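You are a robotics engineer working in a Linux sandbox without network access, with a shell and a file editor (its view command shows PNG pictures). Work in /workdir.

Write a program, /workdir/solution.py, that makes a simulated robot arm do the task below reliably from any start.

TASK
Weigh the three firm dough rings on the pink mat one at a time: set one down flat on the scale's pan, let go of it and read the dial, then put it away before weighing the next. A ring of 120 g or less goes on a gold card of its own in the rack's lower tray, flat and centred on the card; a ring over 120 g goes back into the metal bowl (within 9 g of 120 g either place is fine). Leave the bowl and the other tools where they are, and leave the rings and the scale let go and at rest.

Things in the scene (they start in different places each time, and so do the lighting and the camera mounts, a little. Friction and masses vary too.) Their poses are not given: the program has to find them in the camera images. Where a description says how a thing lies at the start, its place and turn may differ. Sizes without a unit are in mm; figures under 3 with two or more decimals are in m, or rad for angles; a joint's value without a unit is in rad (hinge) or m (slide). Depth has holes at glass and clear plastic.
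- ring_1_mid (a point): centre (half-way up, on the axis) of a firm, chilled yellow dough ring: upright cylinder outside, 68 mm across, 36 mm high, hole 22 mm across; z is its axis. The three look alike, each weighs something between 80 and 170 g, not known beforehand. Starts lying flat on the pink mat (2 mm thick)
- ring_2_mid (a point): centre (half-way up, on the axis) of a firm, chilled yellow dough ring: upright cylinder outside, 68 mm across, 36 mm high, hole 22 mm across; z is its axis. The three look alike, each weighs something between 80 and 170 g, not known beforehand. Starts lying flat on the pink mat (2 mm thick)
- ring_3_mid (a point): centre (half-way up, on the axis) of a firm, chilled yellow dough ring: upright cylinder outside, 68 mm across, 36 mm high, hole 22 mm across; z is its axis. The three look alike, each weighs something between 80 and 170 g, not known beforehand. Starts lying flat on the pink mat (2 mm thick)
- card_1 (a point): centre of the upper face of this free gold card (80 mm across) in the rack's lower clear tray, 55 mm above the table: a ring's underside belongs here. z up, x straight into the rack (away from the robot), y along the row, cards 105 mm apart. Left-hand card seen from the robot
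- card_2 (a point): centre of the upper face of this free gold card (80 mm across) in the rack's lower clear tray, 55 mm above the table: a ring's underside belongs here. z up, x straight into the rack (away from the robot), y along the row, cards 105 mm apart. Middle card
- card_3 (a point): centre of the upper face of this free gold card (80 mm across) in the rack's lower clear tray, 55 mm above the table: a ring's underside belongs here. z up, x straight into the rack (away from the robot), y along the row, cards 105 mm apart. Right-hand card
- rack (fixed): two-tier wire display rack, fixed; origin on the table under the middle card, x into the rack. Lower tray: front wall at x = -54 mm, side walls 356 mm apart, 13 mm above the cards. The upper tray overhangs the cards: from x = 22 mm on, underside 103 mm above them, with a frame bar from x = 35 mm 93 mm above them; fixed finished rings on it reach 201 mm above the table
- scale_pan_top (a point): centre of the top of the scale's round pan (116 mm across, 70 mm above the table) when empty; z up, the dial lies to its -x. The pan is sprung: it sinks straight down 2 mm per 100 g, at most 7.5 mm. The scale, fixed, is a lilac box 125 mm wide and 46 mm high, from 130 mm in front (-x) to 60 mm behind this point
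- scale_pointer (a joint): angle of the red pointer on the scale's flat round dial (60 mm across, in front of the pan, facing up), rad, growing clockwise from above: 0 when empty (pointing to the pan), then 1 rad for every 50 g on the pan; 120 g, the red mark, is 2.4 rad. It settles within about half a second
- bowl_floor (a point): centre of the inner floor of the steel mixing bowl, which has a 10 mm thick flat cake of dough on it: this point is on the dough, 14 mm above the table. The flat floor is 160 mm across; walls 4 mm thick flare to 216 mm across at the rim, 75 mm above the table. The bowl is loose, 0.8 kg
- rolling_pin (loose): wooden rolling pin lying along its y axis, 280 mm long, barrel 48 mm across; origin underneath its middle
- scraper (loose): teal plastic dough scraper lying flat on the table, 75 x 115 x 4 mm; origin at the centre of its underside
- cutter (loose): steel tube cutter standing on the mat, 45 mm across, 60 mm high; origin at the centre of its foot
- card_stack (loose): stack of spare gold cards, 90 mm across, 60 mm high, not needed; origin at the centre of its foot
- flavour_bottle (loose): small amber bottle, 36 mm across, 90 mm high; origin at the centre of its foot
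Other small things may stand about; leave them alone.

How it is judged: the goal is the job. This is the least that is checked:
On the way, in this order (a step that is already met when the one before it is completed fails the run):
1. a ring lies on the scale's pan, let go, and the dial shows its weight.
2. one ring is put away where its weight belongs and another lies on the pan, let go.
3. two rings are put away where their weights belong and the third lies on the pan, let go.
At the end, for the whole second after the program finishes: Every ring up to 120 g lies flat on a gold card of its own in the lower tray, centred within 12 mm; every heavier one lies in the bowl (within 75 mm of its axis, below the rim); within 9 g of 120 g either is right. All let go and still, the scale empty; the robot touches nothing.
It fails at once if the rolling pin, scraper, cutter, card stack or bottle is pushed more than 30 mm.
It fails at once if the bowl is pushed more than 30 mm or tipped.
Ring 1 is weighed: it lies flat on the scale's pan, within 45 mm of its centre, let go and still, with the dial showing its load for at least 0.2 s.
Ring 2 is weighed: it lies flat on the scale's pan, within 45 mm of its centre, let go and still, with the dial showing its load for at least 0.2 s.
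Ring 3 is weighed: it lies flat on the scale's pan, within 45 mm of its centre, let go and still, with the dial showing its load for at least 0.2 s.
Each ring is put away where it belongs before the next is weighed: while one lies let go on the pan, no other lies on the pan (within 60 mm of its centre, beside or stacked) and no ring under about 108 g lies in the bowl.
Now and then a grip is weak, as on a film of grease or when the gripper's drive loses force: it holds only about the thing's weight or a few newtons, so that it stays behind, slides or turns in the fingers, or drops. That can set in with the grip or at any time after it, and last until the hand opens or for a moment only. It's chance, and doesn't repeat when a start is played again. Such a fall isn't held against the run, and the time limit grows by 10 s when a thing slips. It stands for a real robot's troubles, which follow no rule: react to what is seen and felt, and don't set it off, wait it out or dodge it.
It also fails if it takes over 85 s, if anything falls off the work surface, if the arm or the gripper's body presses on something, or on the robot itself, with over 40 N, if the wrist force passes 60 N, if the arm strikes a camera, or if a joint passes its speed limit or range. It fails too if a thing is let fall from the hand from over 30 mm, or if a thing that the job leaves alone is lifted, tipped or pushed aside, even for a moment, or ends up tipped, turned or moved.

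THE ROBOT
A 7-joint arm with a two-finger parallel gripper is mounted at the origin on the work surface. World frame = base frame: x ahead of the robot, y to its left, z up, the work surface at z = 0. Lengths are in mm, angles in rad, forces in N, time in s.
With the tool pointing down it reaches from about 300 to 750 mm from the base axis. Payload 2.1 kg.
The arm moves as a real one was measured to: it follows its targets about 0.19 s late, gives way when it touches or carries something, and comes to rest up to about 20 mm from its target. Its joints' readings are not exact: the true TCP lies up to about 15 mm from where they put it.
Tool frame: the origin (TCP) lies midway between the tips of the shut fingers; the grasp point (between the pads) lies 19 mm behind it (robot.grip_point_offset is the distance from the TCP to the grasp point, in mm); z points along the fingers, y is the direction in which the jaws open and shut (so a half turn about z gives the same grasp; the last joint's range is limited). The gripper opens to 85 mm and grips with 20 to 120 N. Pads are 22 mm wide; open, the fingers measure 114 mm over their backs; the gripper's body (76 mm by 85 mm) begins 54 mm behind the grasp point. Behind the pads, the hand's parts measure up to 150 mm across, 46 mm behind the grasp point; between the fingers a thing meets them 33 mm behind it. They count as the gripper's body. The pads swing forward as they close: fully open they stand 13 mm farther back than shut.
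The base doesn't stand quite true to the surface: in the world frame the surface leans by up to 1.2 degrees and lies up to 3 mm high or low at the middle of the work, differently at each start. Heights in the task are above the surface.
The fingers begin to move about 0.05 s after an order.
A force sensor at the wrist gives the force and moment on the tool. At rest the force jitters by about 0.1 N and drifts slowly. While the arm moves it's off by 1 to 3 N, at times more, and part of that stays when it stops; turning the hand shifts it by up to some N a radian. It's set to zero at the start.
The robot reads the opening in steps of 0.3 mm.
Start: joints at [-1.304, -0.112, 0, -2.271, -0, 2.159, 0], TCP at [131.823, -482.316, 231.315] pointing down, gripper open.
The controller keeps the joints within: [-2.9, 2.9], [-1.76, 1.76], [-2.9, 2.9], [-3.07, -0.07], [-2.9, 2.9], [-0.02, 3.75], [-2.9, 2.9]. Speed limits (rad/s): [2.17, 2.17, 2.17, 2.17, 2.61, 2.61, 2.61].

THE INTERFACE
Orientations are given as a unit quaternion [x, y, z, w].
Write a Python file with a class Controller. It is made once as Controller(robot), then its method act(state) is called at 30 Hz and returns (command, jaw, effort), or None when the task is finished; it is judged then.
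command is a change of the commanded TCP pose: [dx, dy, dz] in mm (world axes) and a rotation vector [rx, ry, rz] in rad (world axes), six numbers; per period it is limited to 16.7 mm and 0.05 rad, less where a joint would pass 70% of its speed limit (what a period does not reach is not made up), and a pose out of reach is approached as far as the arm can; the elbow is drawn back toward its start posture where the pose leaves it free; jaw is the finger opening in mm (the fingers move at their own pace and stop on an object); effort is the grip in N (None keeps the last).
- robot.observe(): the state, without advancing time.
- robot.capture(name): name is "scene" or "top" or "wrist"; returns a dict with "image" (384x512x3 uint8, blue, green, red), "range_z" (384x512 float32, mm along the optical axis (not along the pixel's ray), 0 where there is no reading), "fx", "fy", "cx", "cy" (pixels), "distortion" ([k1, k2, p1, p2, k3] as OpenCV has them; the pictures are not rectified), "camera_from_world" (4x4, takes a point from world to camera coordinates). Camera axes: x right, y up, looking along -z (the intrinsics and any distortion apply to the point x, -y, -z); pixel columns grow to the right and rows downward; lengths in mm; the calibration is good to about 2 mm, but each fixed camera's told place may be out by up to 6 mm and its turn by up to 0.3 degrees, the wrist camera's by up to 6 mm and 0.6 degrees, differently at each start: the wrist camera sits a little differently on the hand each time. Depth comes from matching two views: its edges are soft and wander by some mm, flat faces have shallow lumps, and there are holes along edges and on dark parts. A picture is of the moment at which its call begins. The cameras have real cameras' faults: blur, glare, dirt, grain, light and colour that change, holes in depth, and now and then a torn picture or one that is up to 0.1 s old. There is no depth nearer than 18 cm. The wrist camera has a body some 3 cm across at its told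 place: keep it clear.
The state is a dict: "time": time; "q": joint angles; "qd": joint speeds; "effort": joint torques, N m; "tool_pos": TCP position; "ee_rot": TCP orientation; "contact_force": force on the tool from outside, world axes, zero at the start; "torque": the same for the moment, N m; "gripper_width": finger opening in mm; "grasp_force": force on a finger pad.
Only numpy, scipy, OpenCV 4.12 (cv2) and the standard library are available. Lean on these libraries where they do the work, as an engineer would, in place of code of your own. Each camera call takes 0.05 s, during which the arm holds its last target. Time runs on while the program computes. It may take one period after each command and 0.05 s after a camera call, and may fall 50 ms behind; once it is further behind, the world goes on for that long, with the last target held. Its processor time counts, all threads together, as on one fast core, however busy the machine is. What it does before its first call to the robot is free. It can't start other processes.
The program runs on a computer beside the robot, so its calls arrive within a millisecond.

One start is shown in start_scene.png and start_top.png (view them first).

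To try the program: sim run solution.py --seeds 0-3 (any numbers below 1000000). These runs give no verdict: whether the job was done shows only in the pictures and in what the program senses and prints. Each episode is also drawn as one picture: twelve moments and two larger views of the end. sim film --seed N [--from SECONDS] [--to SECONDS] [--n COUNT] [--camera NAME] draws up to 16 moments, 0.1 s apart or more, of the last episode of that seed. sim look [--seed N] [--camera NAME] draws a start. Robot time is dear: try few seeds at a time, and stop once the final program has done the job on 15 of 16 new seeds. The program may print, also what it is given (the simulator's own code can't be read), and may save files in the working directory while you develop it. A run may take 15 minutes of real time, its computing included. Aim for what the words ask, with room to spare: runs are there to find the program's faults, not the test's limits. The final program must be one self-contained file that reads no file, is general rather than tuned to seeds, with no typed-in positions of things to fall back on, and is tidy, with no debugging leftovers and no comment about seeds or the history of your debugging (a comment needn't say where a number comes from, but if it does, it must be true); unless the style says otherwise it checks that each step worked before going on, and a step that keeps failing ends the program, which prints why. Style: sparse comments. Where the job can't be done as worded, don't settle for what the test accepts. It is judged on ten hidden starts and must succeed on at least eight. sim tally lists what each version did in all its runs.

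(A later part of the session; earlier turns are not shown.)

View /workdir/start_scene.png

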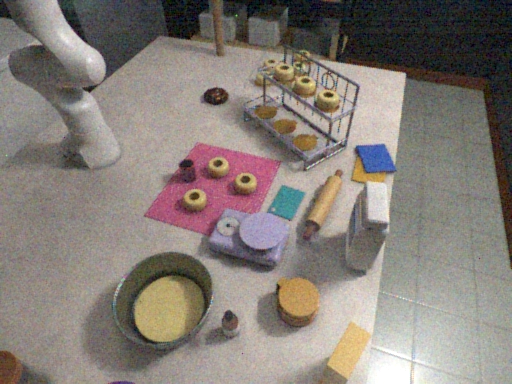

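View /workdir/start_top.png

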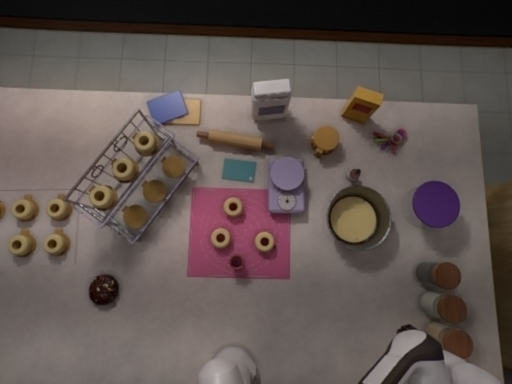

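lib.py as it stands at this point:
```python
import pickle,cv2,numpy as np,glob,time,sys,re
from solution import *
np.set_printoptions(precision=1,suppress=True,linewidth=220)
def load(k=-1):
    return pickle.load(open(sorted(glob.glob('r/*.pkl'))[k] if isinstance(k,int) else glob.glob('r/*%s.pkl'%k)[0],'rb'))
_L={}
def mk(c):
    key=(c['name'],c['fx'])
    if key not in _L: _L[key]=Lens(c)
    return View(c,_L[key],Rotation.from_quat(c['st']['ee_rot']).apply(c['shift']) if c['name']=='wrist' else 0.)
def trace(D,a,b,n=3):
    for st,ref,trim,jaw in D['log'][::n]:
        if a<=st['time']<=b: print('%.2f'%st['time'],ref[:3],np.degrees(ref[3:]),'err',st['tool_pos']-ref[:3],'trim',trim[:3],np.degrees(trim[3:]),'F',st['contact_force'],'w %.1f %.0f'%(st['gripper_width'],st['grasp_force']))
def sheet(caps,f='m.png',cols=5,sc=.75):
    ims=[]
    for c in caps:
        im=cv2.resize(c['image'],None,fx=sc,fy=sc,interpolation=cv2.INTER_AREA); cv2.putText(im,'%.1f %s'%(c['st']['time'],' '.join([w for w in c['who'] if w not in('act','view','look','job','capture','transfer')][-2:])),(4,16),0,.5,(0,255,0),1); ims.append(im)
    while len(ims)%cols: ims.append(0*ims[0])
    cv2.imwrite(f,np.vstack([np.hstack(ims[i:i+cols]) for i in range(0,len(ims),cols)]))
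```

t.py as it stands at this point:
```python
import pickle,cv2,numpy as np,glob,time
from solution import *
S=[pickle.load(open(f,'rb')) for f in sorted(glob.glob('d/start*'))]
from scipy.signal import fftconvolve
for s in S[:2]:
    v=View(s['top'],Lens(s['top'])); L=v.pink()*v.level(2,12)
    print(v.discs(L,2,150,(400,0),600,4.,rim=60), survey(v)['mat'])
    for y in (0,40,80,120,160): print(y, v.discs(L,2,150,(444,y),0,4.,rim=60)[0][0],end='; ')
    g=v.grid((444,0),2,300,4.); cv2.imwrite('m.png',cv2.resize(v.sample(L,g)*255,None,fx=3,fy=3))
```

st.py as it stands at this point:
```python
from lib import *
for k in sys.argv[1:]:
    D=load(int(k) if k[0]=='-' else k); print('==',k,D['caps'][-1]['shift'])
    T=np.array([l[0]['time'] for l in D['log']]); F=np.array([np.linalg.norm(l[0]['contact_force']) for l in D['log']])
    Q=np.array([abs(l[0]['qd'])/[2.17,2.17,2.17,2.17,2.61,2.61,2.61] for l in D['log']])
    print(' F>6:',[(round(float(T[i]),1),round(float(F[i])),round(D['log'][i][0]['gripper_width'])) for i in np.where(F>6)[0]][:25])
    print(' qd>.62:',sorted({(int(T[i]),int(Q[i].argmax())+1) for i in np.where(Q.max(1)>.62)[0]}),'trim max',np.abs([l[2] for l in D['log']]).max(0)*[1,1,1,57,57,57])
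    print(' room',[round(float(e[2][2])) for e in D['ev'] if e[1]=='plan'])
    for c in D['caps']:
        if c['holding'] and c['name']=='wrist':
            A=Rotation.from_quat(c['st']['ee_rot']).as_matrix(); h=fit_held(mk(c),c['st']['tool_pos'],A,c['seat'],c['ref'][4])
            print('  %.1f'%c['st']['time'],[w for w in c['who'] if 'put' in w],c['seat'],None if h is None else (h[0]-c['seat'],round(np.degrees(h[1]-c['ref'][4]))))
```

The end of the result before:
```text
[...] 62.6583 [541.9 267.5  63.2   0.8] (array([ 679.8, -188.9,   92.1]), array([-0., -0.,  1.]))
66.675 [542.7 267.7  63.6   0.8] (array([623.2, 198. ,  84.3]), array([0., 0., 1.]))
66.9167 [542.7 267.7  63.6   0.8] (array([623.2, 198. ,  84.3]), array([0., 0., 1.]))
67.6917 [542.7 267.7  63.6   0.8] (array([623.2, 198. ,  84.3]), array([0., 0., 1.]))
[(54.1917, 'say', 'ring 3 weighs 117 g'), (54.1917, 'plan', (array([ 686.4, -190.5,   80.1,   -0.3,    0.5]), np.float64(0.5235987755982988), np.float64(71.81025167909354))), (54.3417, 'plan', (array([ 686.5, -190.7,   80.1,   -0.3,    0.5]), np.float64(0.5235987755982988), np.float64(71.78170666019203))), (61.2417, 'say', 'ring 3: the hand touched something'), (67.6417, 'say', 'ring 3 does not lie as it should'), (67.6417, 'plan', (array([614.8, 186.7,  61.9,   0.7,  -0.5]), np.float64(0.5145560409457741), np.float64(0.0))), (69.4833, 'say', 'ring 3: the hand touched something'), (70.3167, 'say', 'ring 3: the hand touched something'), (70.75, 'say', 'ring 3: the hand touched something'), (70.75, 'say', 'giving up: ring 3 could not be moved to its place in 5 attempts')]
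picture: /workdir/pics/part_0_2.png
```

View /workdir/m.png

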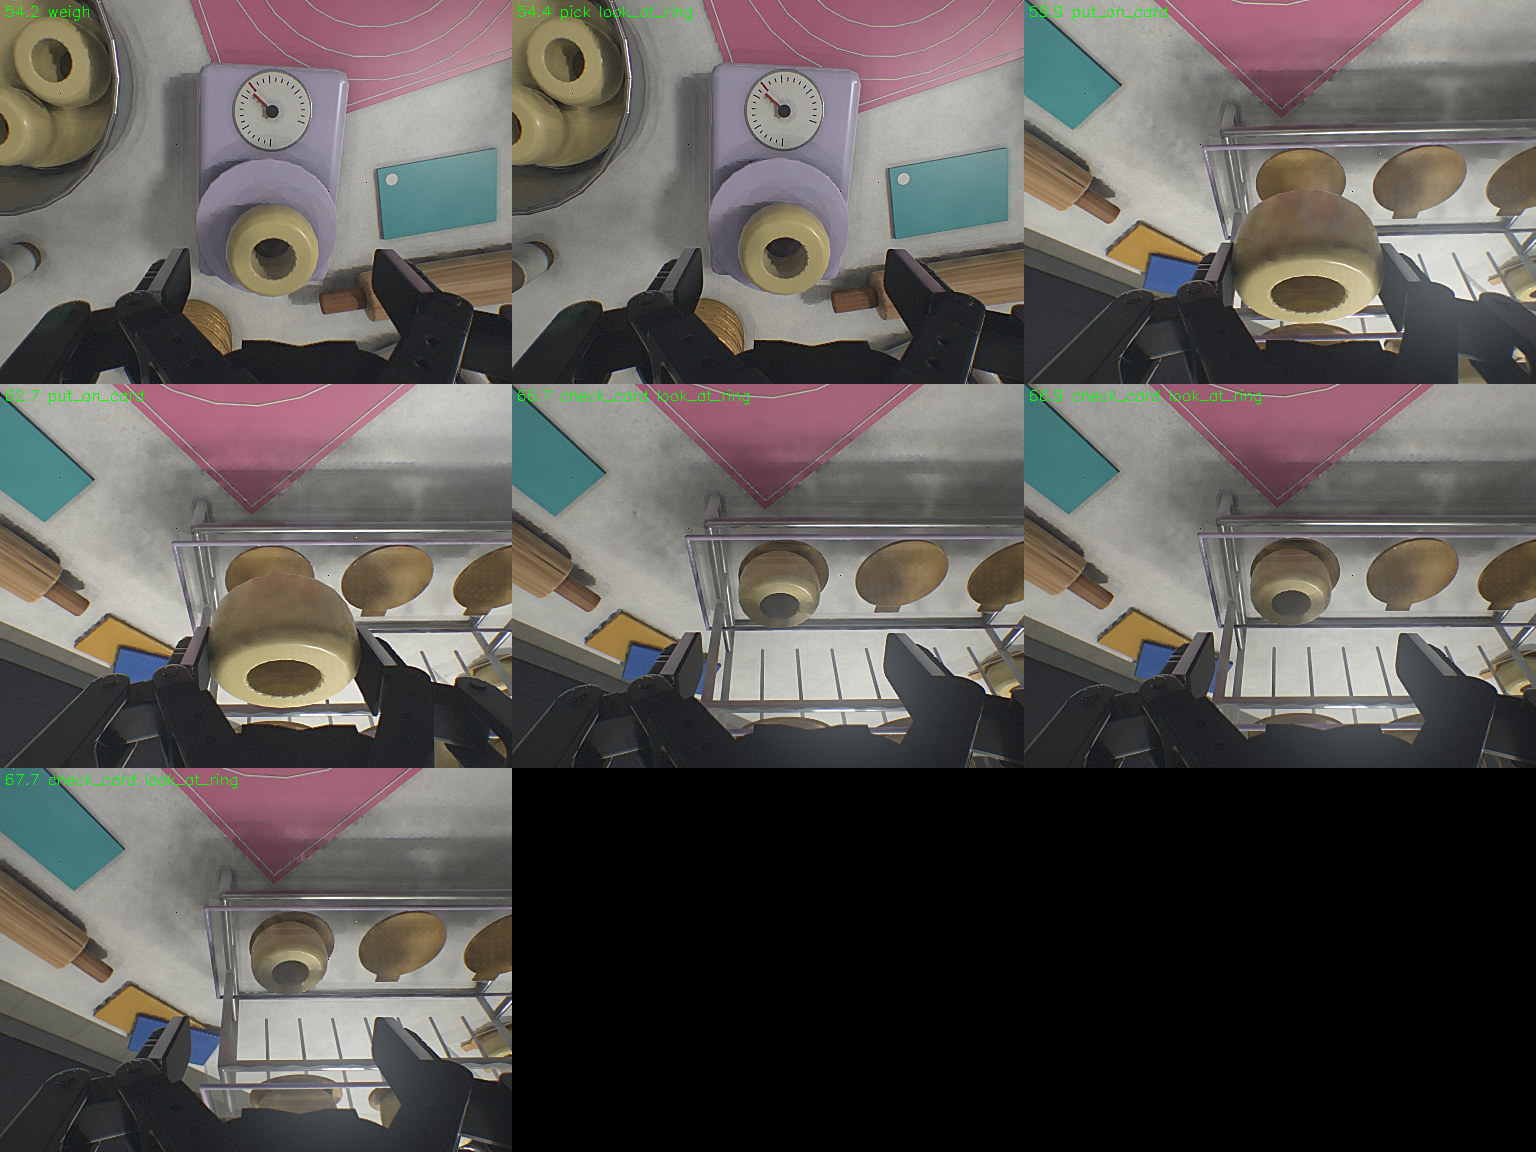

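```bash
cd /workdir; sim film --seed 2 --from 60.5 --to 61.0 --n 6 --camera wrist;  python3 -c "
from lib import *
D=load('9839'); trace(D,60.6,60.95,1)
C=Controller(None); ims=[]
for c in D['caps'][-4:]:
    v=mk(c); C.places=c['places']; C.rings=[Ring(*r) for r in c['rings']]; m=C.loose_dough(v,2)
    h=cv2.applyColorMap(np.clip((v.height-45)*5,0,255).astype(np.uint8),cv2.COLORMAP_TURBO); h[~v.seen]=0
    g=lambda x:cv2.cvtColor(np.clip(x,0,255).astype(np.uint8),8)
    ims.append(np.hstack([cv2.resize(x[130:330,170:400],None,fx=1.7,fy=1.7) for x in (v.image,h,g(m*255),g(v.yellow*500+50),g(v.red*500+50))]))
    print(C.locate(v,2), fit_rack(v,c['places']['rack']),v.plane*[100,100,1])
cv2.imwrite('m.png',np.vstack(ims))"; ls -t pics | head -2
```

View /workdir/m.png

View /workdir/pics/part_1_2.png

```text
picture: /workdir/pics/part_1_2.png
60.61 [624.4 202.3  80.9] [47.9 30. ] err [-22.2 -17.1  29.9] trim [1.6 9.1 5. ] [-0.1 -0.9  1.1] F [ 1.6  1.1 -1.7] w 65.7 67
60.64 [625.1 203.   79.3] [47.9 30. ] err [-21.1 -14.9  26.4] trim [2.  9.2 5.2] [-0.  -0.9  1.1] F [ 1.1  1.2 -0.2] w 65.7 67
60.67 [625.3 203.2  78.8] [47.9 30. ] err [-19.6 -12.6  22. ] trim [2.4 9.3 5.4] [ 0.  -0.9  1.1] F [-0.2  1.2 -1.2] w 65.7 67
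60.71 [625.3 203.2  78.8] [47.9 30. ] err [-18.  -10.5  17.5] trim [3.  9.4 5.6] [ 0.1 -0.9  1.1] F [-0.6  1.3 -0.8] w 65.7 67
60.74 [625.3 203.2  78.8] [47.9 30. ] err [-16.3  -8.8  13.5] trim [3.5 9.5 5.8] [ 0.1 -1.   1.1] F [-0.4  0.7 -1.7] w 65.7 67
60.77 [625.3 203.2  78.8] [47.9 30. ] err [-14.7  -7.3   9.8] trim [4.1 9.6 6. ] [ 0.1 -1.   1. ] F [-0.1 -0.4 -1.3] w 65.7 67
60.81 [625.3 203.2  78.8] [47.9 30. ] err [-13.3  -6.1   6.7] trim [4.7 9.7 6.1] [ 0.1 -1.   1. ] F [ 0.6 -0.3 -1.1] w 65.7 67
60.84 [607.7 186.7 116.6] [48. 30.] err [  6.4  11.5 -32.7] trim [4.7 9.7 6.1] [ 0.1 -1.   1. ] F [-3.3 -0.5  9.3] w 65.7 68
60.88 [607.7 186.7 116.6] [48. 30.] err [  8.9  12.5 -32.6] trim [4.7 9.7 6.1] [ 0.1 -1.   1. ] F [ 0.2  1.2 -0.7] w 65.7 67
60.91 [607.7 186.7 116.6] [48. 30.] err [ 10.5  13.2 -32.9] trim [4.7 9.7 6.1] [ 0.1 -1.   1. ] F [ 0.1  1.  -0.5] w 65.7 67
60.94 [607.7 186.7 116.6] [48. 30.] err [ 11.8  13.5 -33. ] trim [4.7 9.7 6.1] [ 0.1 -1.   1. ] F [-0.2  1.5 -1.7] w 65.7 67
None [542.7 267.7  63.6   0.8] [ 2.1  0.9 -5.1]
None [542.7 268.   63.9   0.9] [ 2.1  0.8 -4.4]
None [543.2 267.8  64.    0.9] [ 2.1  0.9 -4.6]
Ring(centre=array([620. , 191.3,  73.9]), axis=array([-0.6, -0.6, -0.5])) [543.2 267.5  63.8   0.9] [ 2.1  0.8 -4.7]
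part_1_2.png
part_0_2.png
```

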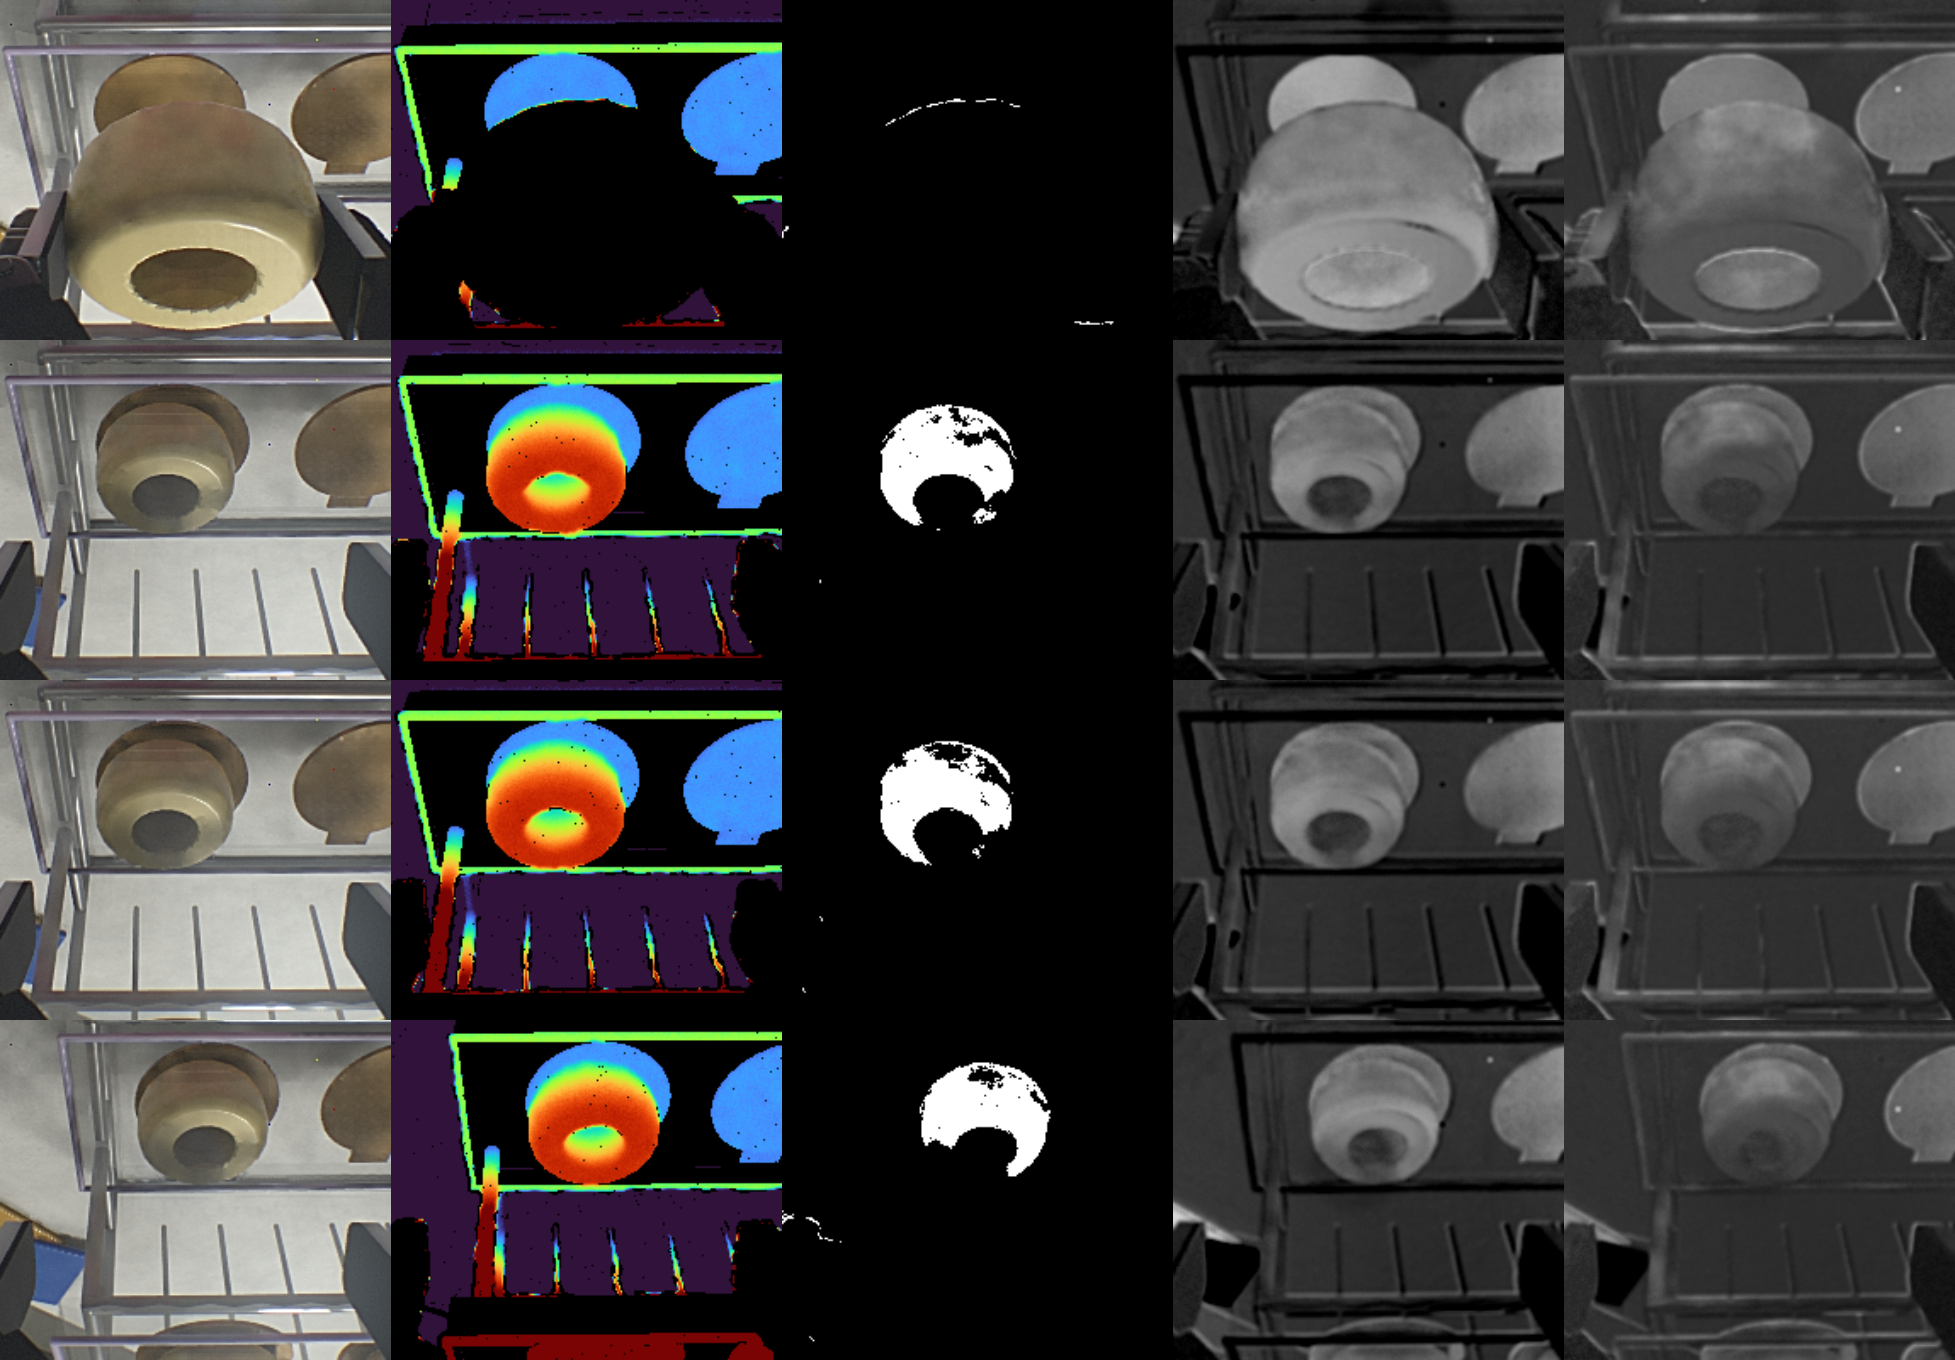

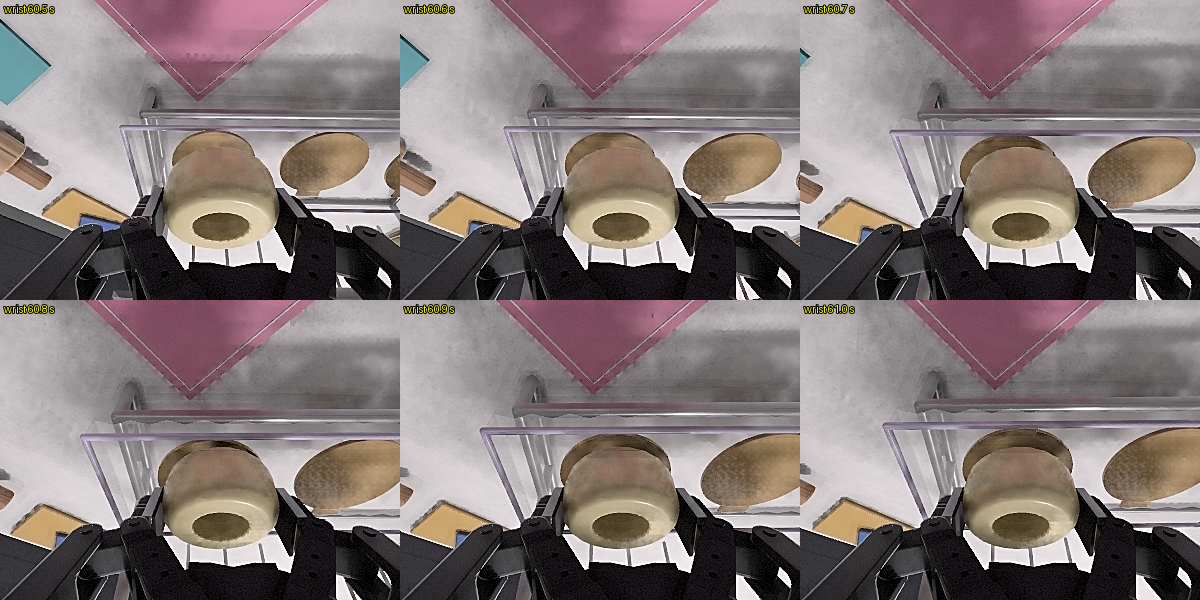

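```bash
cd /workdir; cat > t.py <<'E'
from lib import *
D=load('9839'); c=D['caps'][-3]; v=mk(c); rack=fit_rack(v,c['places']['rack'])
loc=(v.points-rack[:3])@np.c_[heading(rack[3]),heading(rack[3]+np.pi/2),UP]
m=v.seen&(abs(loc[...,1])<150)&(loc[...,0]<-42)&(loc[...,0]>-70)&(loc[...,2]>5)&(loc[...,2]<25); print('wall',np.percentile(loc[m],[5,50,95],axis=0))
ims=[]
for key,k,i in (('9839',-3,2),('8006',12,0)):
    D=load(key); c=[c for c in D['caps'] if 'check_card' in c['who']][0]; v=mk(c); rack=fit_rack(v,c['places']['rack']); card=card_centres(rack)[2]
    loc=(v.points-card)@np.c_[heading(rack[3]),heading(rack[3]+np.pi/2),UP]
    m=v.seen&(np.hypot(loc[...,0],loc[...,1])<46)&(loc[...,2]>4)&(loc[...,2]<45)
    r=fit_ring(v.points[m],UP); print(r and r.centre-card, r and r.axis, rack[3])
    a=np.full((500,1000,3),255,np.uint8); b=a.copy()
    for im in (a,b):
        for x in range(0,1000,100): im[:,x]=200; im[min(x,499)]=200
    for p in loc[v.seen&(abs(loc[...,1])<7)&(abs(loc[...,0])<50)]: cv2.circle(a,(int(500+p[0]*10),int(450-p[2]*10)),2,(0,0,200),-1)
    for p in loc[v.seen&(abs(loc[...,0])<7)&(abs(loc[...,1])<50)]: cv2.circle(b,(int(500+p[1]*10),int(450-p[2]*10)),2,(0,0,200),-1)
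    ims.append(np.hstack([a,b]))
cv2.imwrite('m.png',np.vstack(ims))
DH=[(0,333,0),(0,0,-90),(0,316,90),(82.5,0,90),(-82.5,384,-90),(0,0,90),(88,0,90)]
def jac(q,tcp):
    T=np.eye(4); cols=[]
    for (a,d,al),t in zip(DH,q):
        M=np.eye(4); M[:3,:3]=Rotation.from_euler('XZ',[np.radians(al),t]).as_matrix(); M[:3,3]=[a,-np.sin(np.radians(al))*d,np.cos(np.radians(al))*d]; T=T@M
        cols.append(np.r_[np.cross(T[:3,2],tcp-T[:3,3]),T[:3,2]])
    return np.array(cols).T,T
for key in ('8006','9838','9839','9843'):
    L=load(key)['log'][:1600]; E=[];Q=[];Tm=[]
    for k in range(3,len(L)):
        st=L[k][0]; _,ref,trim,_=L[k-2]; J,T=jac(st['q'],st['tool_pos'])
        e=np.r_[ref[:3]+trim[:3]-st['tool_pos'],(Rotation.from_rotvec(trim[3:])*Rotation.from_matrix(attitude(ref))*Rotation.from_quat(st['ee_rot']).inv()).as_rotvec()]
        E.append(np.linalg.pinv(J)@e); Q.append(st['qd'])
    E=np.array(E);Q=np.array(Q); print(key,T[:3,:3].T@(st['tool_pos']-T[:3,3]))
    for j in range(7):
        m=abs(Q[:,j])>.02; A=np.c_[Q[:,j],np.sign(Q[:,j]),np.gradient(Q[:,j])*30,np.ones(len(Q))][m]; x=np.linalg.lstsq(A,E[m,j],rcond=None)[0]; print('  j',j+1,x*1000,'res %.1f'%(1000*np.std(A@x-E[m,j])))
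E
python3 t.py
```

View /workdir/m.png

```text
wall [[ -56.3 -139.7   11.3]
 [ -54.7  -47.5   13.5]
 [ -52.3   62.7   15.3]]
[ 1.7 -2.9 18.8] [0. 0. 1.] 0.8501692655254864
[ 3.9 -1.9 19.6] [0. 0. 1.] 1.0637942245734
8006 [ -0.   -0.  280.4]
  j 1 [144.9   5.6   6.6  -4.3] res 13.6
  j 2 [195.2  20.7  19.8  -7.3] res 12.1
  j 3 [154.9   0.9   1.4   5.8] res 11.8
  j 4 [210.7  22.1  13.7  -9.8] res 16.1
  j 5 [107.1  17.2  -0.8  -4.9] res 14.9
  j 6 [153.1  16.6   9.1   9.9] res 15.9
  j 7 [153.7  21.4   5.6   9.5] res 12.5
9838 [ -0.   -0.  280.4]
  j 1 [127.2   4.   13.5  -4.9] res 7.4
  j 2 [190.2  19.4  19.3  -9.1] res 12.1
  j 3 [126.1   0.8  -4.8   5.3] res 7.0
  j 4 [217.1  18.7  12.5  -5.1] res 17.7
  j 5 [145.8  17.6   1.5  -0.4] res 8.8
  j 6 [154.4  19.2  12.2  -5.1] res 12.0
  j 7 [153.8  21.6   8.1  -1.1] res 10.4
9839 [  0.   -0.  280.4]
  j 1 [113.6   4.4  13.6  -0.1] res 8.3
  j 2 [186.5  20.8  18.8  -6.8] res 11.1
  j 3 [128.4   2.2  -2.2   3.1] res 7.9
  j 4 [216.8  20.   12.4  -2.8] res 17.0
  j 5 [175.8  15.2  -0.2   2.5] res 11.3
  j 6 [153.1  18.8  12.3  -7.2] res 12.0
  j 7 [155.9  17.2   8.2   0.6] res 11.7
9843 [ -0.   -0.  280.4]
  j 1 [154.    2.7  -1.   -4.3] res 25.9
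  j 2 [179.   24.9  20.7  -9.6] res 20.3
  j 3 [152.   -1.6 -13.4  12.4] res 35.8
  j 4 [201.6  23.6  14.4 -13.9] res 29.1
  j 5 [90.  19.9 -5.5  2.2] res 38.7
  j 6 [164.3  17.3   6.7  13.5] res 29.6
  j 7 [130.9  25.3  -0.9   3.8] res 50.6
```

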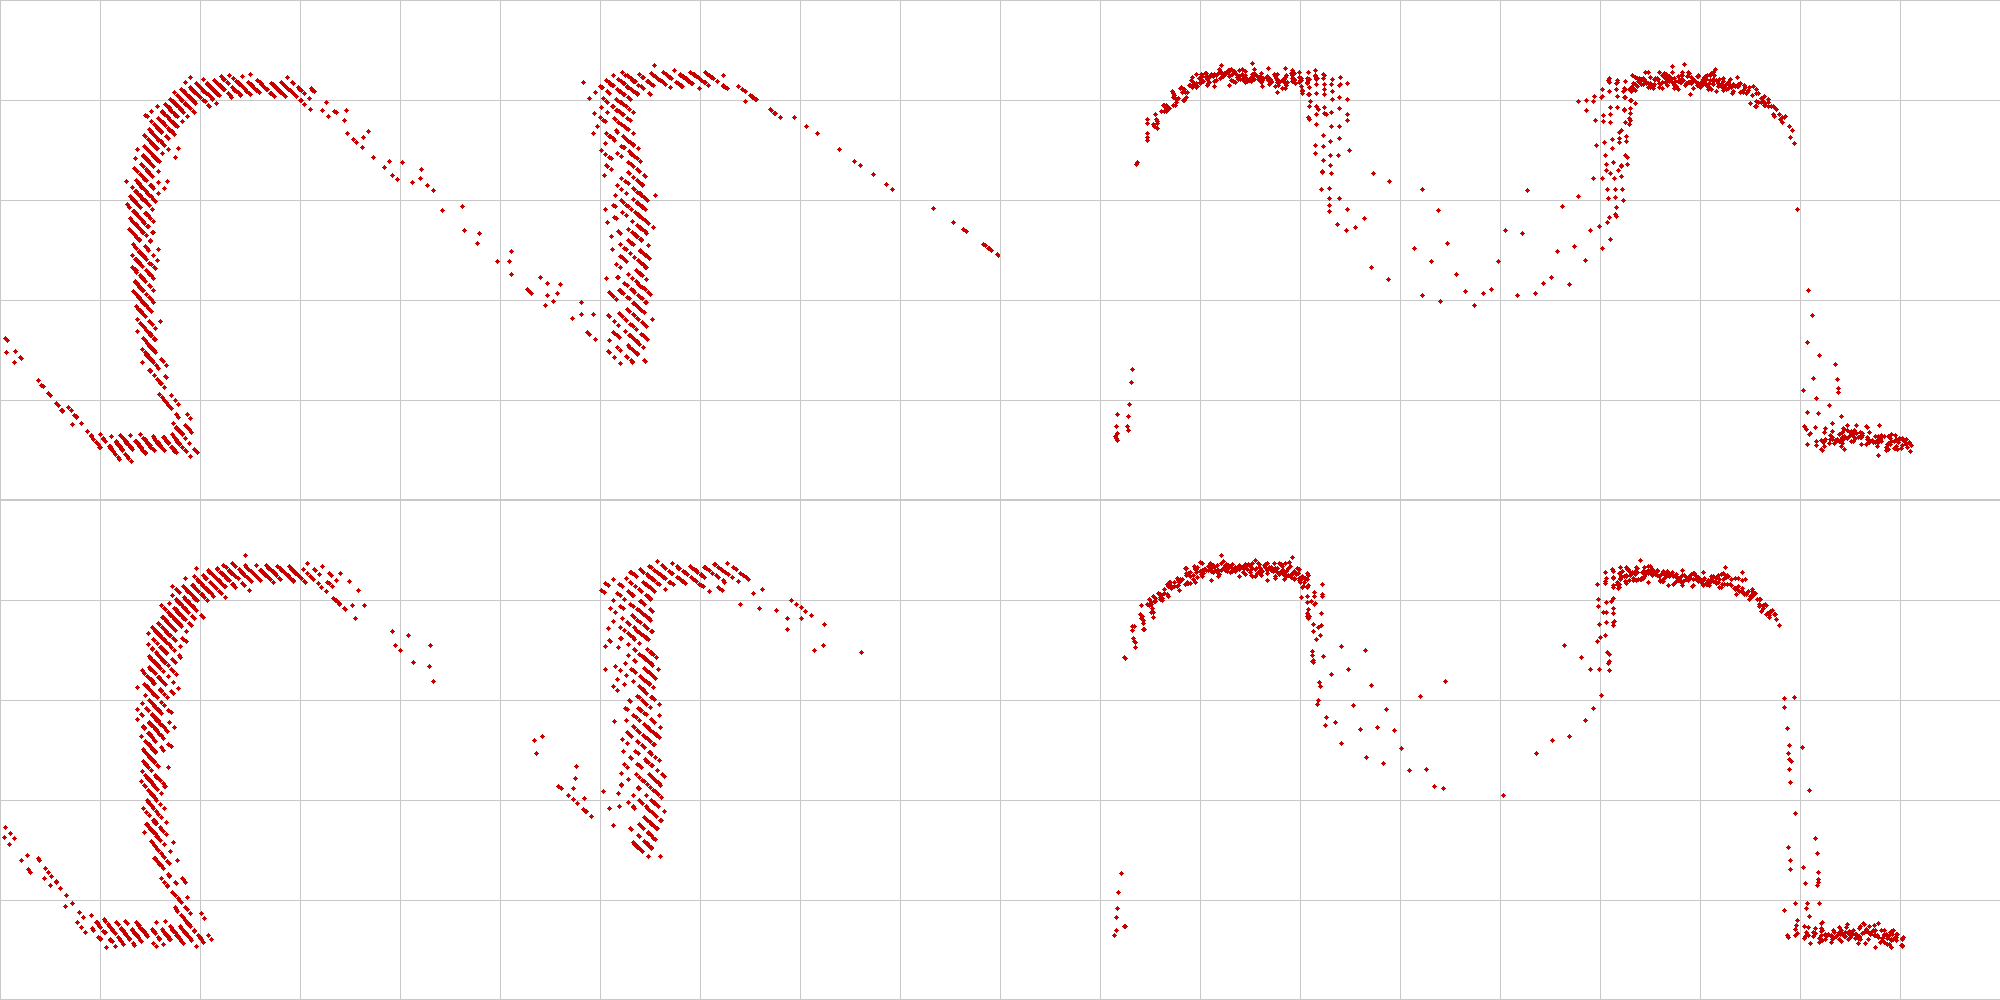

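```bash
cd /workdir; cat > t.py <<'E'
from lib import *
for key in ('8006','9838','9839','9843'):
    L=load(key)['log'][:1100]
    P=np.array([l[0]['tool_pos'] for l in L]); T=np.array([l[0]['time'] for l in L]); C=np.array([l[1][:3]+l[2][:3] for l in L])
    V=np.gradient(P,T,axis=0); Ac=np.gradient(V,T,axis=0); b=np.arctan2(P[:,1],P[:,0])
    loc=lambda X:np.c_[X[:,0]*np.cos(b)+X[:,1]*np.sin(b),-X[:,0]*np.sin(b)+X[:,1]*np.cos(b),X[:,2]]
    E=loc(np.roll(C,2,0)-P);V=loc(V);Ac=loc(Ac); print(key)
    S=np.zeros_like(V); s=np.zeros(3)
    for k in range(1,len(V)): s=np.clip(s+V[k]*(T[k]-T[k-1])/3,-1,1); S[k]=s
    for j in range(3):
        A=np.c_[V/1000,S,Ac[:,j]/1000,np.ones(len(V))][5:]; x=np.linalg.lstsq(A,E[5:,j],rcond=None)[0]; print('  ',j,x,'res %.1f'%(np.std(A@x-E[5:,j])))
D=load('9843'); trace(D,55.5,70,7); print([e for e in D['ev'] if e[0]>55])
E
python3 t.py; python3 st.py 9843
```

```text
8006
   0 [198.2   1.1 -39.9   3.1   1.3  -1.1  17.7   2.2] res 4.8
   1 [  9.6 143.1   1.    0.   -0.2  -0.1  11.    1.8] res 1.8
   2 [-24.9  -3.9 149.4  -0.1   0.2   2.   21.1   3.4] res 3.5
9838
   0 [200.7   0.4 -43.8   3.6   0.1  -0.7  17.3   0.9] res 3.4
   1 [ 10.9 136.4  -4.3  -0.1   0.    0.5  13.5   3.2] res 2.0
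   2 [-24.3  -7.1 153.5  -0.7  -0.3   2.   20.2   3.8] res 3.3
9839
   0 [208.6   8.1 -47.1   3.1  -0.8  -1.2  17.3   1.2] res 3.3
   1 [  4.  133.5   3.5  -0.2  -0.2  -0.3  13.6   2. ] res 2.0
   2 [-28.1 -13.2 156.   -0.2   1.5   1.7  20.4   3.8] res 3.2
9843
   0 [200.4   5.1 -29.5   2.   -1.1  -2.   17.3   1.5] res 4.8
   1 [  3.7 132.8   0.9   0.6   0.6   0.4  14.    2.2] res 2.3
   2 [-23.6 -12.3 154.1  -0.    1.2   1.5  20.3   3.6] res 3.6
55.64 [ 655.  -146.4  164.8] [-19.3   0. ] err [-2.6 -0.8 -0.3] trim [ 1.5 22.1  5.5] [ 1.5 -2.4  2.6] F [-0.5 -0.9  0.3] w 85.0 0
55.92 [ 657.  -147.3  165.7] [-25.2   0. ] err [-2.1  0.1 -0.9] trim [ 1.9 22.4  5.6] [ 1.8 -2.4  2.7] F [-0.7 -0.2  0.2] w 85.0 0
56.16 [ 661.5 -149.3  167.8] [-38.6   0. ] err [-4.4  2.6 -1.6] trim [ 1.9 22.4  5.6] [ 1.9 -2.4  2.7] F [-0.6 -0.8  0.3] w 85.0 0
56.39 [ 667.2 -151.9  170.5] [-55.7   0. ] err [-6.3  2.9 -2. ] trim [ 1.9 22.4  5.6] [ 1.9 -2.4  2.7] F [-1.3  0.2 -0.7] w 85.0 0
56.62 [ 672.5 -154.3  173. ] [-71.4   0. ] err [-6.5  0.9 -1.9] trim [ 1.9 22.4  5.6] [ 1.9 -2.4  2.7] F [-1.1  1.6 -0.2] w 85.0 0
56.86 [ 675.8 -155.7  174.5] [-81.2   0. ] err [-4.1  0.8 -1.4] trim [ 2.  22.4  5.6] [ 1.8 -2.4  2.6] F [-0.6 -1.   0.6] w 85.0 0
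57.09 [ 676.4 -156.   174.8] [-83.   0.] err [-0.8 -0.1 -0.5] trim [ 2.  22.5  5.6] [ 1.7 -2.4  2.5] F [ 0.1 -0.1 -0.5] w 85.0 0
57.38 [ 676.4 -156.   174.8] [-81.4   0. ] err [ 0.7 -0.4 -0.3] trim [ 1.8 22.6  5.7] [ 1.  -2.3  2.1] F [-0.2 -0.2 -0.2] w 85.0 0
57.61 [ 676.3 -156.1  174.7] [-75.7   0. ] err [ 1.1  1.2 -0.3] trim [ 1.6 22.6  5.8] [ 0.4 -2.2  1.9] F [-0.1 -0.4  0. ] w 85.0 0
57.84 [ 676.3 -156.2  174.7] [-66.1   0. ] err [ 1.6  4.7 -0.7] trim [ 1.4 22.3  5.9] [ 0.3 -2.2  1.9] F [-0.1  0.2 -0.2] w 85.0 0
58.08 [ 676.2 -156.3  174.6] [-53.2   0. ] err [ 1.7  5.7 -0.9] trim [ 1.3 22.1  5.9] [ 0.2 -2.2  2. ] F [-0.2 -0.6  0. ] w 85.0 0
58.31 [ 676.1 -156.4  174.6] [-37.9   0. ] err [ 1.4  4.4 -1.1] trim [ 1.3 22.   5.9] [ 0.2 -2.2  2. ] F [-0.9 -0.5 -0.3] w 85.0 0
58.54 [ 676.  -156.6  174.5] [-21.   0.] err [ 1.4  4.3 -1.1] trim [ 1.3 21.9  5.9] [ 0.2 -2.2  2. ] F [-0.2 -0.3 -1.6] w 85.0 0
58.77 [ 675.9 -156.8  174.4] [-3.7  0. ] err [ 1.6  4.2 -0.7] trim [ 1.3 21.8  6. ] [ 0.2 -2.3  2. ] F [-2.  -0.9 -0.4] w 85.0 0
59.01 [ 675.8 -156.9  174.3] [13.1  0. ] err [2.5 3.7 0.2] trim [ 1.2 21.8  6. ] [ 0.2 -2.3  2. ] F [-0.8 -1.   0.1] w 85.0 0
59.24 [ 675.7 -157.1  174.2] [28.2  0. ] err [5.  3.  0.3] trim [ 1.2 21.7  6. ] [ 0.2 -2.3  2.1] F [ 0.7 -1.1 -0.4] w 85.0 0
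59.48 [ 675.6 -157.2  174.2] [40.9  0. ] err [ 6.6  2.6 -1.7] trim [ 1.1 21.7  6. ] [ 0.2 -2.3  2.1] F [-0.2 -0.6  0.1] w 85.0 0
59.71 [ 675.6 -157.3  174.1] [50.2  0. ] err [ 7.6  2.3 -3.1] trim [ 0.9 21.6  6.1] [ 0.3 -2.2  2.1] F [-0.3 -1.2  0.3] w 85.0 0
59.94 [ 675.5 -157.3  174.1] [55.6  0. ] err [ 7.5  2.1 -2.9] trim [ 0.5 21.5  6.2] [ 0.3 -2.2  2.2] F [-0.2 -0.9 -0. ] w 85.0 0
60.17 [ 675.5 -157.3  174.1] [56.9  0. ] err [ 6.8  2.  -2.5] trim [-0.4 21.2  6.5] [ 0.5 -2.   2.4] F [-0.  -1.2 -0.4] w 85.0 0
60.46 [ 675.7 -156.8  157. ] [56.9  0. ] err [ 5.8  1.7 15. ] trim [-3.  20.4  7.4] [ 0.9 -1.6  2.7] F [ 0.2 -1.1  0.1] w 85.0 0
60.69 [ 676.1 -155.5  118.3] [56.9  0. ] err [-0.1 -1.  40.2] trim [-4.5 19.7  7.5] [ 1.3 -1.2  2.8] F [ 0.9 -1.4  1.4] w 85.0 0
60.92 [ 676.1 -155.4  116.3] [56.9  0. ] err [-5.8 -2.1  7. ] trim [-3.1 20.1  7.2] [ 1.7 -1.   2.9] F [-0.4 -1.7 -0.9] w 85.0 0
61.16 [ 676.1 -155.4  116.3] [56.9  0. ] err [-6.1 -1.4 -1.1] trim [ 0.  21.1  7.4] [ 2.  -0.9  2.9] F [-0.2 -1.   0.2] w 85.0 0
61.39 [ 676.1 -155.4  116.3] [56.9  0. ] err [-3.2  0.1  1.3] trim [ 2.3 21.3  7.3] [ 2.3 -0.7  2.9] F [ 0.2 -1.2 -0.1] w 85.0 0
61.62 [ 676.1 -155.4  116.3] [56.9  0. ] err [-0.9  0.1  3. ] trim [ 3.3 21.2  6. ] [ 2.5 -0.4  2.9] F [-0.3 -1.4  0.2] w 85.0 0
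61.86 [ 676.1 -155.4  110.5] [56.9  0. ] err [ 0.8 -0.3  7.3] trim [ 3.2 21.3  4.8] [ 2.6 -0.1  2.9] F [-0.3 -1.3  0.2] w 85.0 0
62.09 [ 676.1 -155.4   84.8] [56.9  0. ] err [-0.5  0.  25.2] trim [ 2.9 21.4  4.7] [2.7 0.1 2.8] F [ 0.1 -1.8  0.4] w 85.0 0
62.33 [ 676.1 -155.4   74.3] [56.9  0. ] err [-4.   1.1 12.1] trim [ 4.2 21.1  4.5] [2.7 0.  2.8] F [ 0.9 -0.8  0.1] w 85.0 0
62.56 [ 676.1 -155.4   74.3] [56.9  0. ] err [-3.   0.7 -2.3] trim [ 6.  20.6  4.6] [ 2.7 -0.2  2.8] F [-0.4 -1.1 -0.5] w 85.0 0
62.79 [ 676.1 -155.4   74.3] [56.9  0. ] err [0.3 0.  0. ] trim [ 6.6 20.5  5.3] [ 2.6 -0.4  2.8] F [ 0.1 -1.   0.1] w 85.0 0
63.02 [ 676.1 -155.4   74.3] [56.9  0. ] err [ 1.6 -0.2  0.9] trim [ 6.5 20.5  5.2] [ 2.6 -0.4  2.8] F [-0.2 -1.   0.6] w 75.0 0
63.26 [ 676.1 -155.4   80.8] [56.9  0. ] err [ 1.9 -0.2 -5.5] trim [ 6.1 20.5  5. ] [ 2.6 -0.5  2.8] F [-0.5 -1.1  0.7] w 66.3 66
63.49 [ 675.8 -155.7  113.6] [56.6  0. ] err [  5.3  -0.7 -34.5] trim [ 4.7 20.7  4.8] [ 2.6 -0.5  2.8] F [ 0.3 -0.9 -1.8] w 66.3 67
63.73 [ 671.6 -158.3  115.3] [53.3  0. ] err [ 13.3   0.3 -14.2] trim [ 1.7 21.6  5.6] [ 2.6 -0.3  2.8] F [-0.8 -1.  -1.4] w 66.3 67
63.96 [ 662.8 -163.8  115.4] [46.3  0. ] err [19.   2.3 -4.6] trim [-0.  22.3  6.3] [ 2.6 -0.1  2.7] F [ 0.1 -1.  -1.4] w 66.3 67
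64.19 [ 649.8 -171.9  115.6] [36.  0.] err [22.2  4.8 -7.8] trim [-0.6 22.7  6.7] [ 2.6 -0.1  2.7] F [-0.8 -2.1 -2. ] w 66.3 67
64.42 [ 633.2 -182.3  115.9] [22.9  0. ] err [25.   6.8 -7.9] trim [-0.8 22.9  7. ] [ 2.6 -0.1  2.6] F [ 1.1 -0.1 -2.2] w 66.3 67
64.66 [ 613.9 -194.3  116.2] [7.5 0. ] err [26.8  8.  -6.6] trim [-0.9 23.1  7.2] [ 2.6 -0.1  2.6] F [ 0.4 -1.2 -1.2] w 66.3 67
64.89 [ 592.7 -207.5  116.5] [-9.2  0. ] err [27.2  8.7 -6. ] trim [-1.  23.2  7.3] [ 2.6 -0.2  2.6] F [-0.6 -0.6 -2.2] w 66.3 67
65.12 [ 570.9 -221.2  116.8] [-26.5   0. ] err [26.4  8.8 -5.5] trim [-1.  23.2  7.3] [ 2.6 -0.2  2.6] F [-0.4 -1.2 -1.9] w 66.3 67
65.36 [ 549.3 -234.6  117.2] [-43.6   0. ] err [24.8  8.4 -4.8] trim [-1.1 23.3  7.4] [ 2.6 -0.2  2.5] F [-0.1 -1.  -1.9] w 66.3 67
65.59 [ 529.2 -247.2  117.5] [-59.6   0. ] err [22.9  8.  -4.5] trim [-1.1 23.4  7.5] [ 2.6 -0.3  2.5] F [-0.9  0.3  0.1] w 66.3 67
65.83 [ 511.4 -258.3  117.8] [-73.7   0. ] err [20.3  8.  -4.2] trim [-1.2 23.4  7.5] [ 2.6 -0.3  2.5] F [ 0.7 -0.4 -1.5] w 66.3 67
66.06 [ 496.9 -267.4  118. ] [-85.2   0. ] err [16.7  6.9 -4. ] trim [-1.2 23.5  7.6] [ 2.5 -0.4  2.5] F [ 0.2 -0.2 -2.7] w 66.3 67
66.29 [ 486.4 -273.9  118.1] [-93.5   0. ] err [12.1  4.8 -3.7] trim [-1.3 23.6  7.7] [ 2.4 -0.5  2.4] F [ 1.1  0.2 -2.6] w 66.3 67
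66.53 [ 480.3 -277.7  118.2] [-98.3   0. ] err [ 7.2  2.6 -3.3] trim [-1.4 23.6  7.9] [ 2.3 -0.6  2.3] F [-0.6  0.  -1.6] w 66.3 67
66.76 [ 479.  -278.6  118.3] [-99.4   0. ] err [ 1.8 -0.4 -2.9] trim [-1.5 23.8  8.4] [ 1.8 -0.9  2.1] F [ 0.4 -0.3 -1.8] w 66.3 67
67.04 [ 479.  -278.8  100.7] [-99.4   0. ] err [ 1.4  0.9 14.9] trim [-1.9 23.9  9.5] [ 0.7 -1.7  1.8] F [ 0.4 -0.2 -1.2] w 66.3 67
67.28 [ 479.2 -279.3   53.2] [-99.4   0. ] err [ 0.9  3.3 48.7] trim [-2.8 23.2  9.6] [-0.4 -2.1  1.6] F [ 0.3 -0.2 -0.1] w 66.3 67
67.51 [ 479.3 -279.4   28.2] [-99.4   0. ] err [-5.5  4.7 31.9] trim [-1.9 21.9  9.5] [-0.9 -2.3  1.6] F [-0.5  0.6 -3. ] w 66.3 67
67.74 [ 479.3 -279.4   27. ] [-99.4   0. ] err [-6.6  3.7  4.3] trim [ 0.8 20.2  9.1] [-1.3 -2.6  1.4] F [-0.1  0.4 -2.9] w 66.3 67
67.97 [ 479.3 -279.4   27. ] [-99.4   0. ] err [-3.8  3.   1. ] trim [ 3.5 18.5  8.7] [-1.7 -2.8  1.4] F [ 0.4 -0.4 -1.5] w 66.3 67
68.21 [ 479.3 -279.4   27. ] [-99.4   0. ] err [-0.8  2.6  1.8] trim [ 4.5 17.1  8. ] [-2.1 -2.8  1.4] F [ 0.2 -0.4 -1.3] w 66.3 67
68.44 [ 479.3 -279.4   25.1] [-99.4   0. ] err [0.2 2.  3.8] trim [ 4.5 16.2  7.2] [-2.3 -2.8  1.5] F [ 0.3 -0.1 -1.7] w 66.3 67
68.67 [ 479.3 -279.4   18.6] [-99.4   0. ] err [0.5 1.3 9.3] trim [ 4.5 16.2  7.2] [-2.3 -2.8  1.5] F [ 0.3  0.2 -1.3] w 66.3 67
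68.91 [ 479.3 -279.4   12. ] [-99.4   0. ] err [0.1 1.3 9.6] trim [ 4.5 16.2  7.2] [-2.3 -2.8  1.5] F [ 0.3 -0.1 -0.5] w 66.3 67
69.14 [ 479.3 -279.4   15.4] [-99.4   0. ] err [1.5 0.4 5.5] trim [ 4.5 16.2  7.2] [-2.3 -2.8  1.5] F [ 0.3 -0.2 -0.7] w 67.7 11
69.38 [ 479.3 -279.4   26.7] [-99.4   0. ] err [ 1.2  0.5 -6.4] trim [ 4.2 16.1  6. ] [-2.4 -2.7  1.6] F [ 0.2 -0.1 -0. ] w 85.0 0
69.61 [ 479.2 -279.3   68.9] [-99.4   0. ] err [  4.9  -2.6 -43.3] trim [ 3.1 16.3  5.5] [-2.5 -2.5  1.6] F [-0.2  0.3 -1.7] w 85.0 0
69.84 [ 479.  -278.7  110.4] [-99.4   0. ] err [  9.9  -4.9 -49.9] trim [ 0.6 17.6  5.7] [-2.5 -2.3  1.7] F [ 0.9 -1.  -0.2] w 85.0 0
[(55.6417, 'say', 'ring 1 weighs 155 g'), (55.6417, 'plan', (array([ 676.4, -156. ,   74.8,   -1.4,    0. ]), 0.0, np.float64(22.453473079598346))), (57.1583, 'plan', (array([ 675.5, -157.3,   74.1,    1. ,    0. ]), 0.0, np.float64(21.552101781531288))), (70.6417, 'say', 'ring 1 lies in the bowl, 43 mm off its axis'), (70.6417, 'say', 'all three rings are weighed and put away')]
== 9843 [ 4.5  0.9 -3.4]
 F>6: [(6.6, 36, 66), (48.7, 33, 66), (68.9, 10, 66)]
 qd>.62: [(28, 4), (34, 7), (39, 3), (39, 7), (45, 7)] trim max [12.7 25.8 11.3  2.7  3.1  3.2]
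 room [22, 20, 26, 27, 27, 23, 22, 23, 25, 25, 22, 22]
  8.8 ['put_on_pan'] [ -2.2  -0.  -13. ] (array([1.7, 0. , 1.4]), 17)
  19.5 ['put_in_bowl'] [  1.7  -0.  -14.9] (array([-1.9,  0. ,  3.4]), 13)
  29.6 ['put_on_pan'] [ -3.4   0.  -14.4] (array([-0.6, -0. ,  3.5]), -3)
  40.5 ['put_on_card'] [ -3.5   0.  -14.2] (array([-1.6, -0. ,  3.5]), -1)
  51.4 ['put_on_pan'] [ -3.8  -0.  -16.4] (array([1.7, 0. , 1.2]), 20)
  66.9 ['put_in_bowl'] [ -0.9  -0.  -16. ] (array([0.2, 0. , 2.9]), 13)
```

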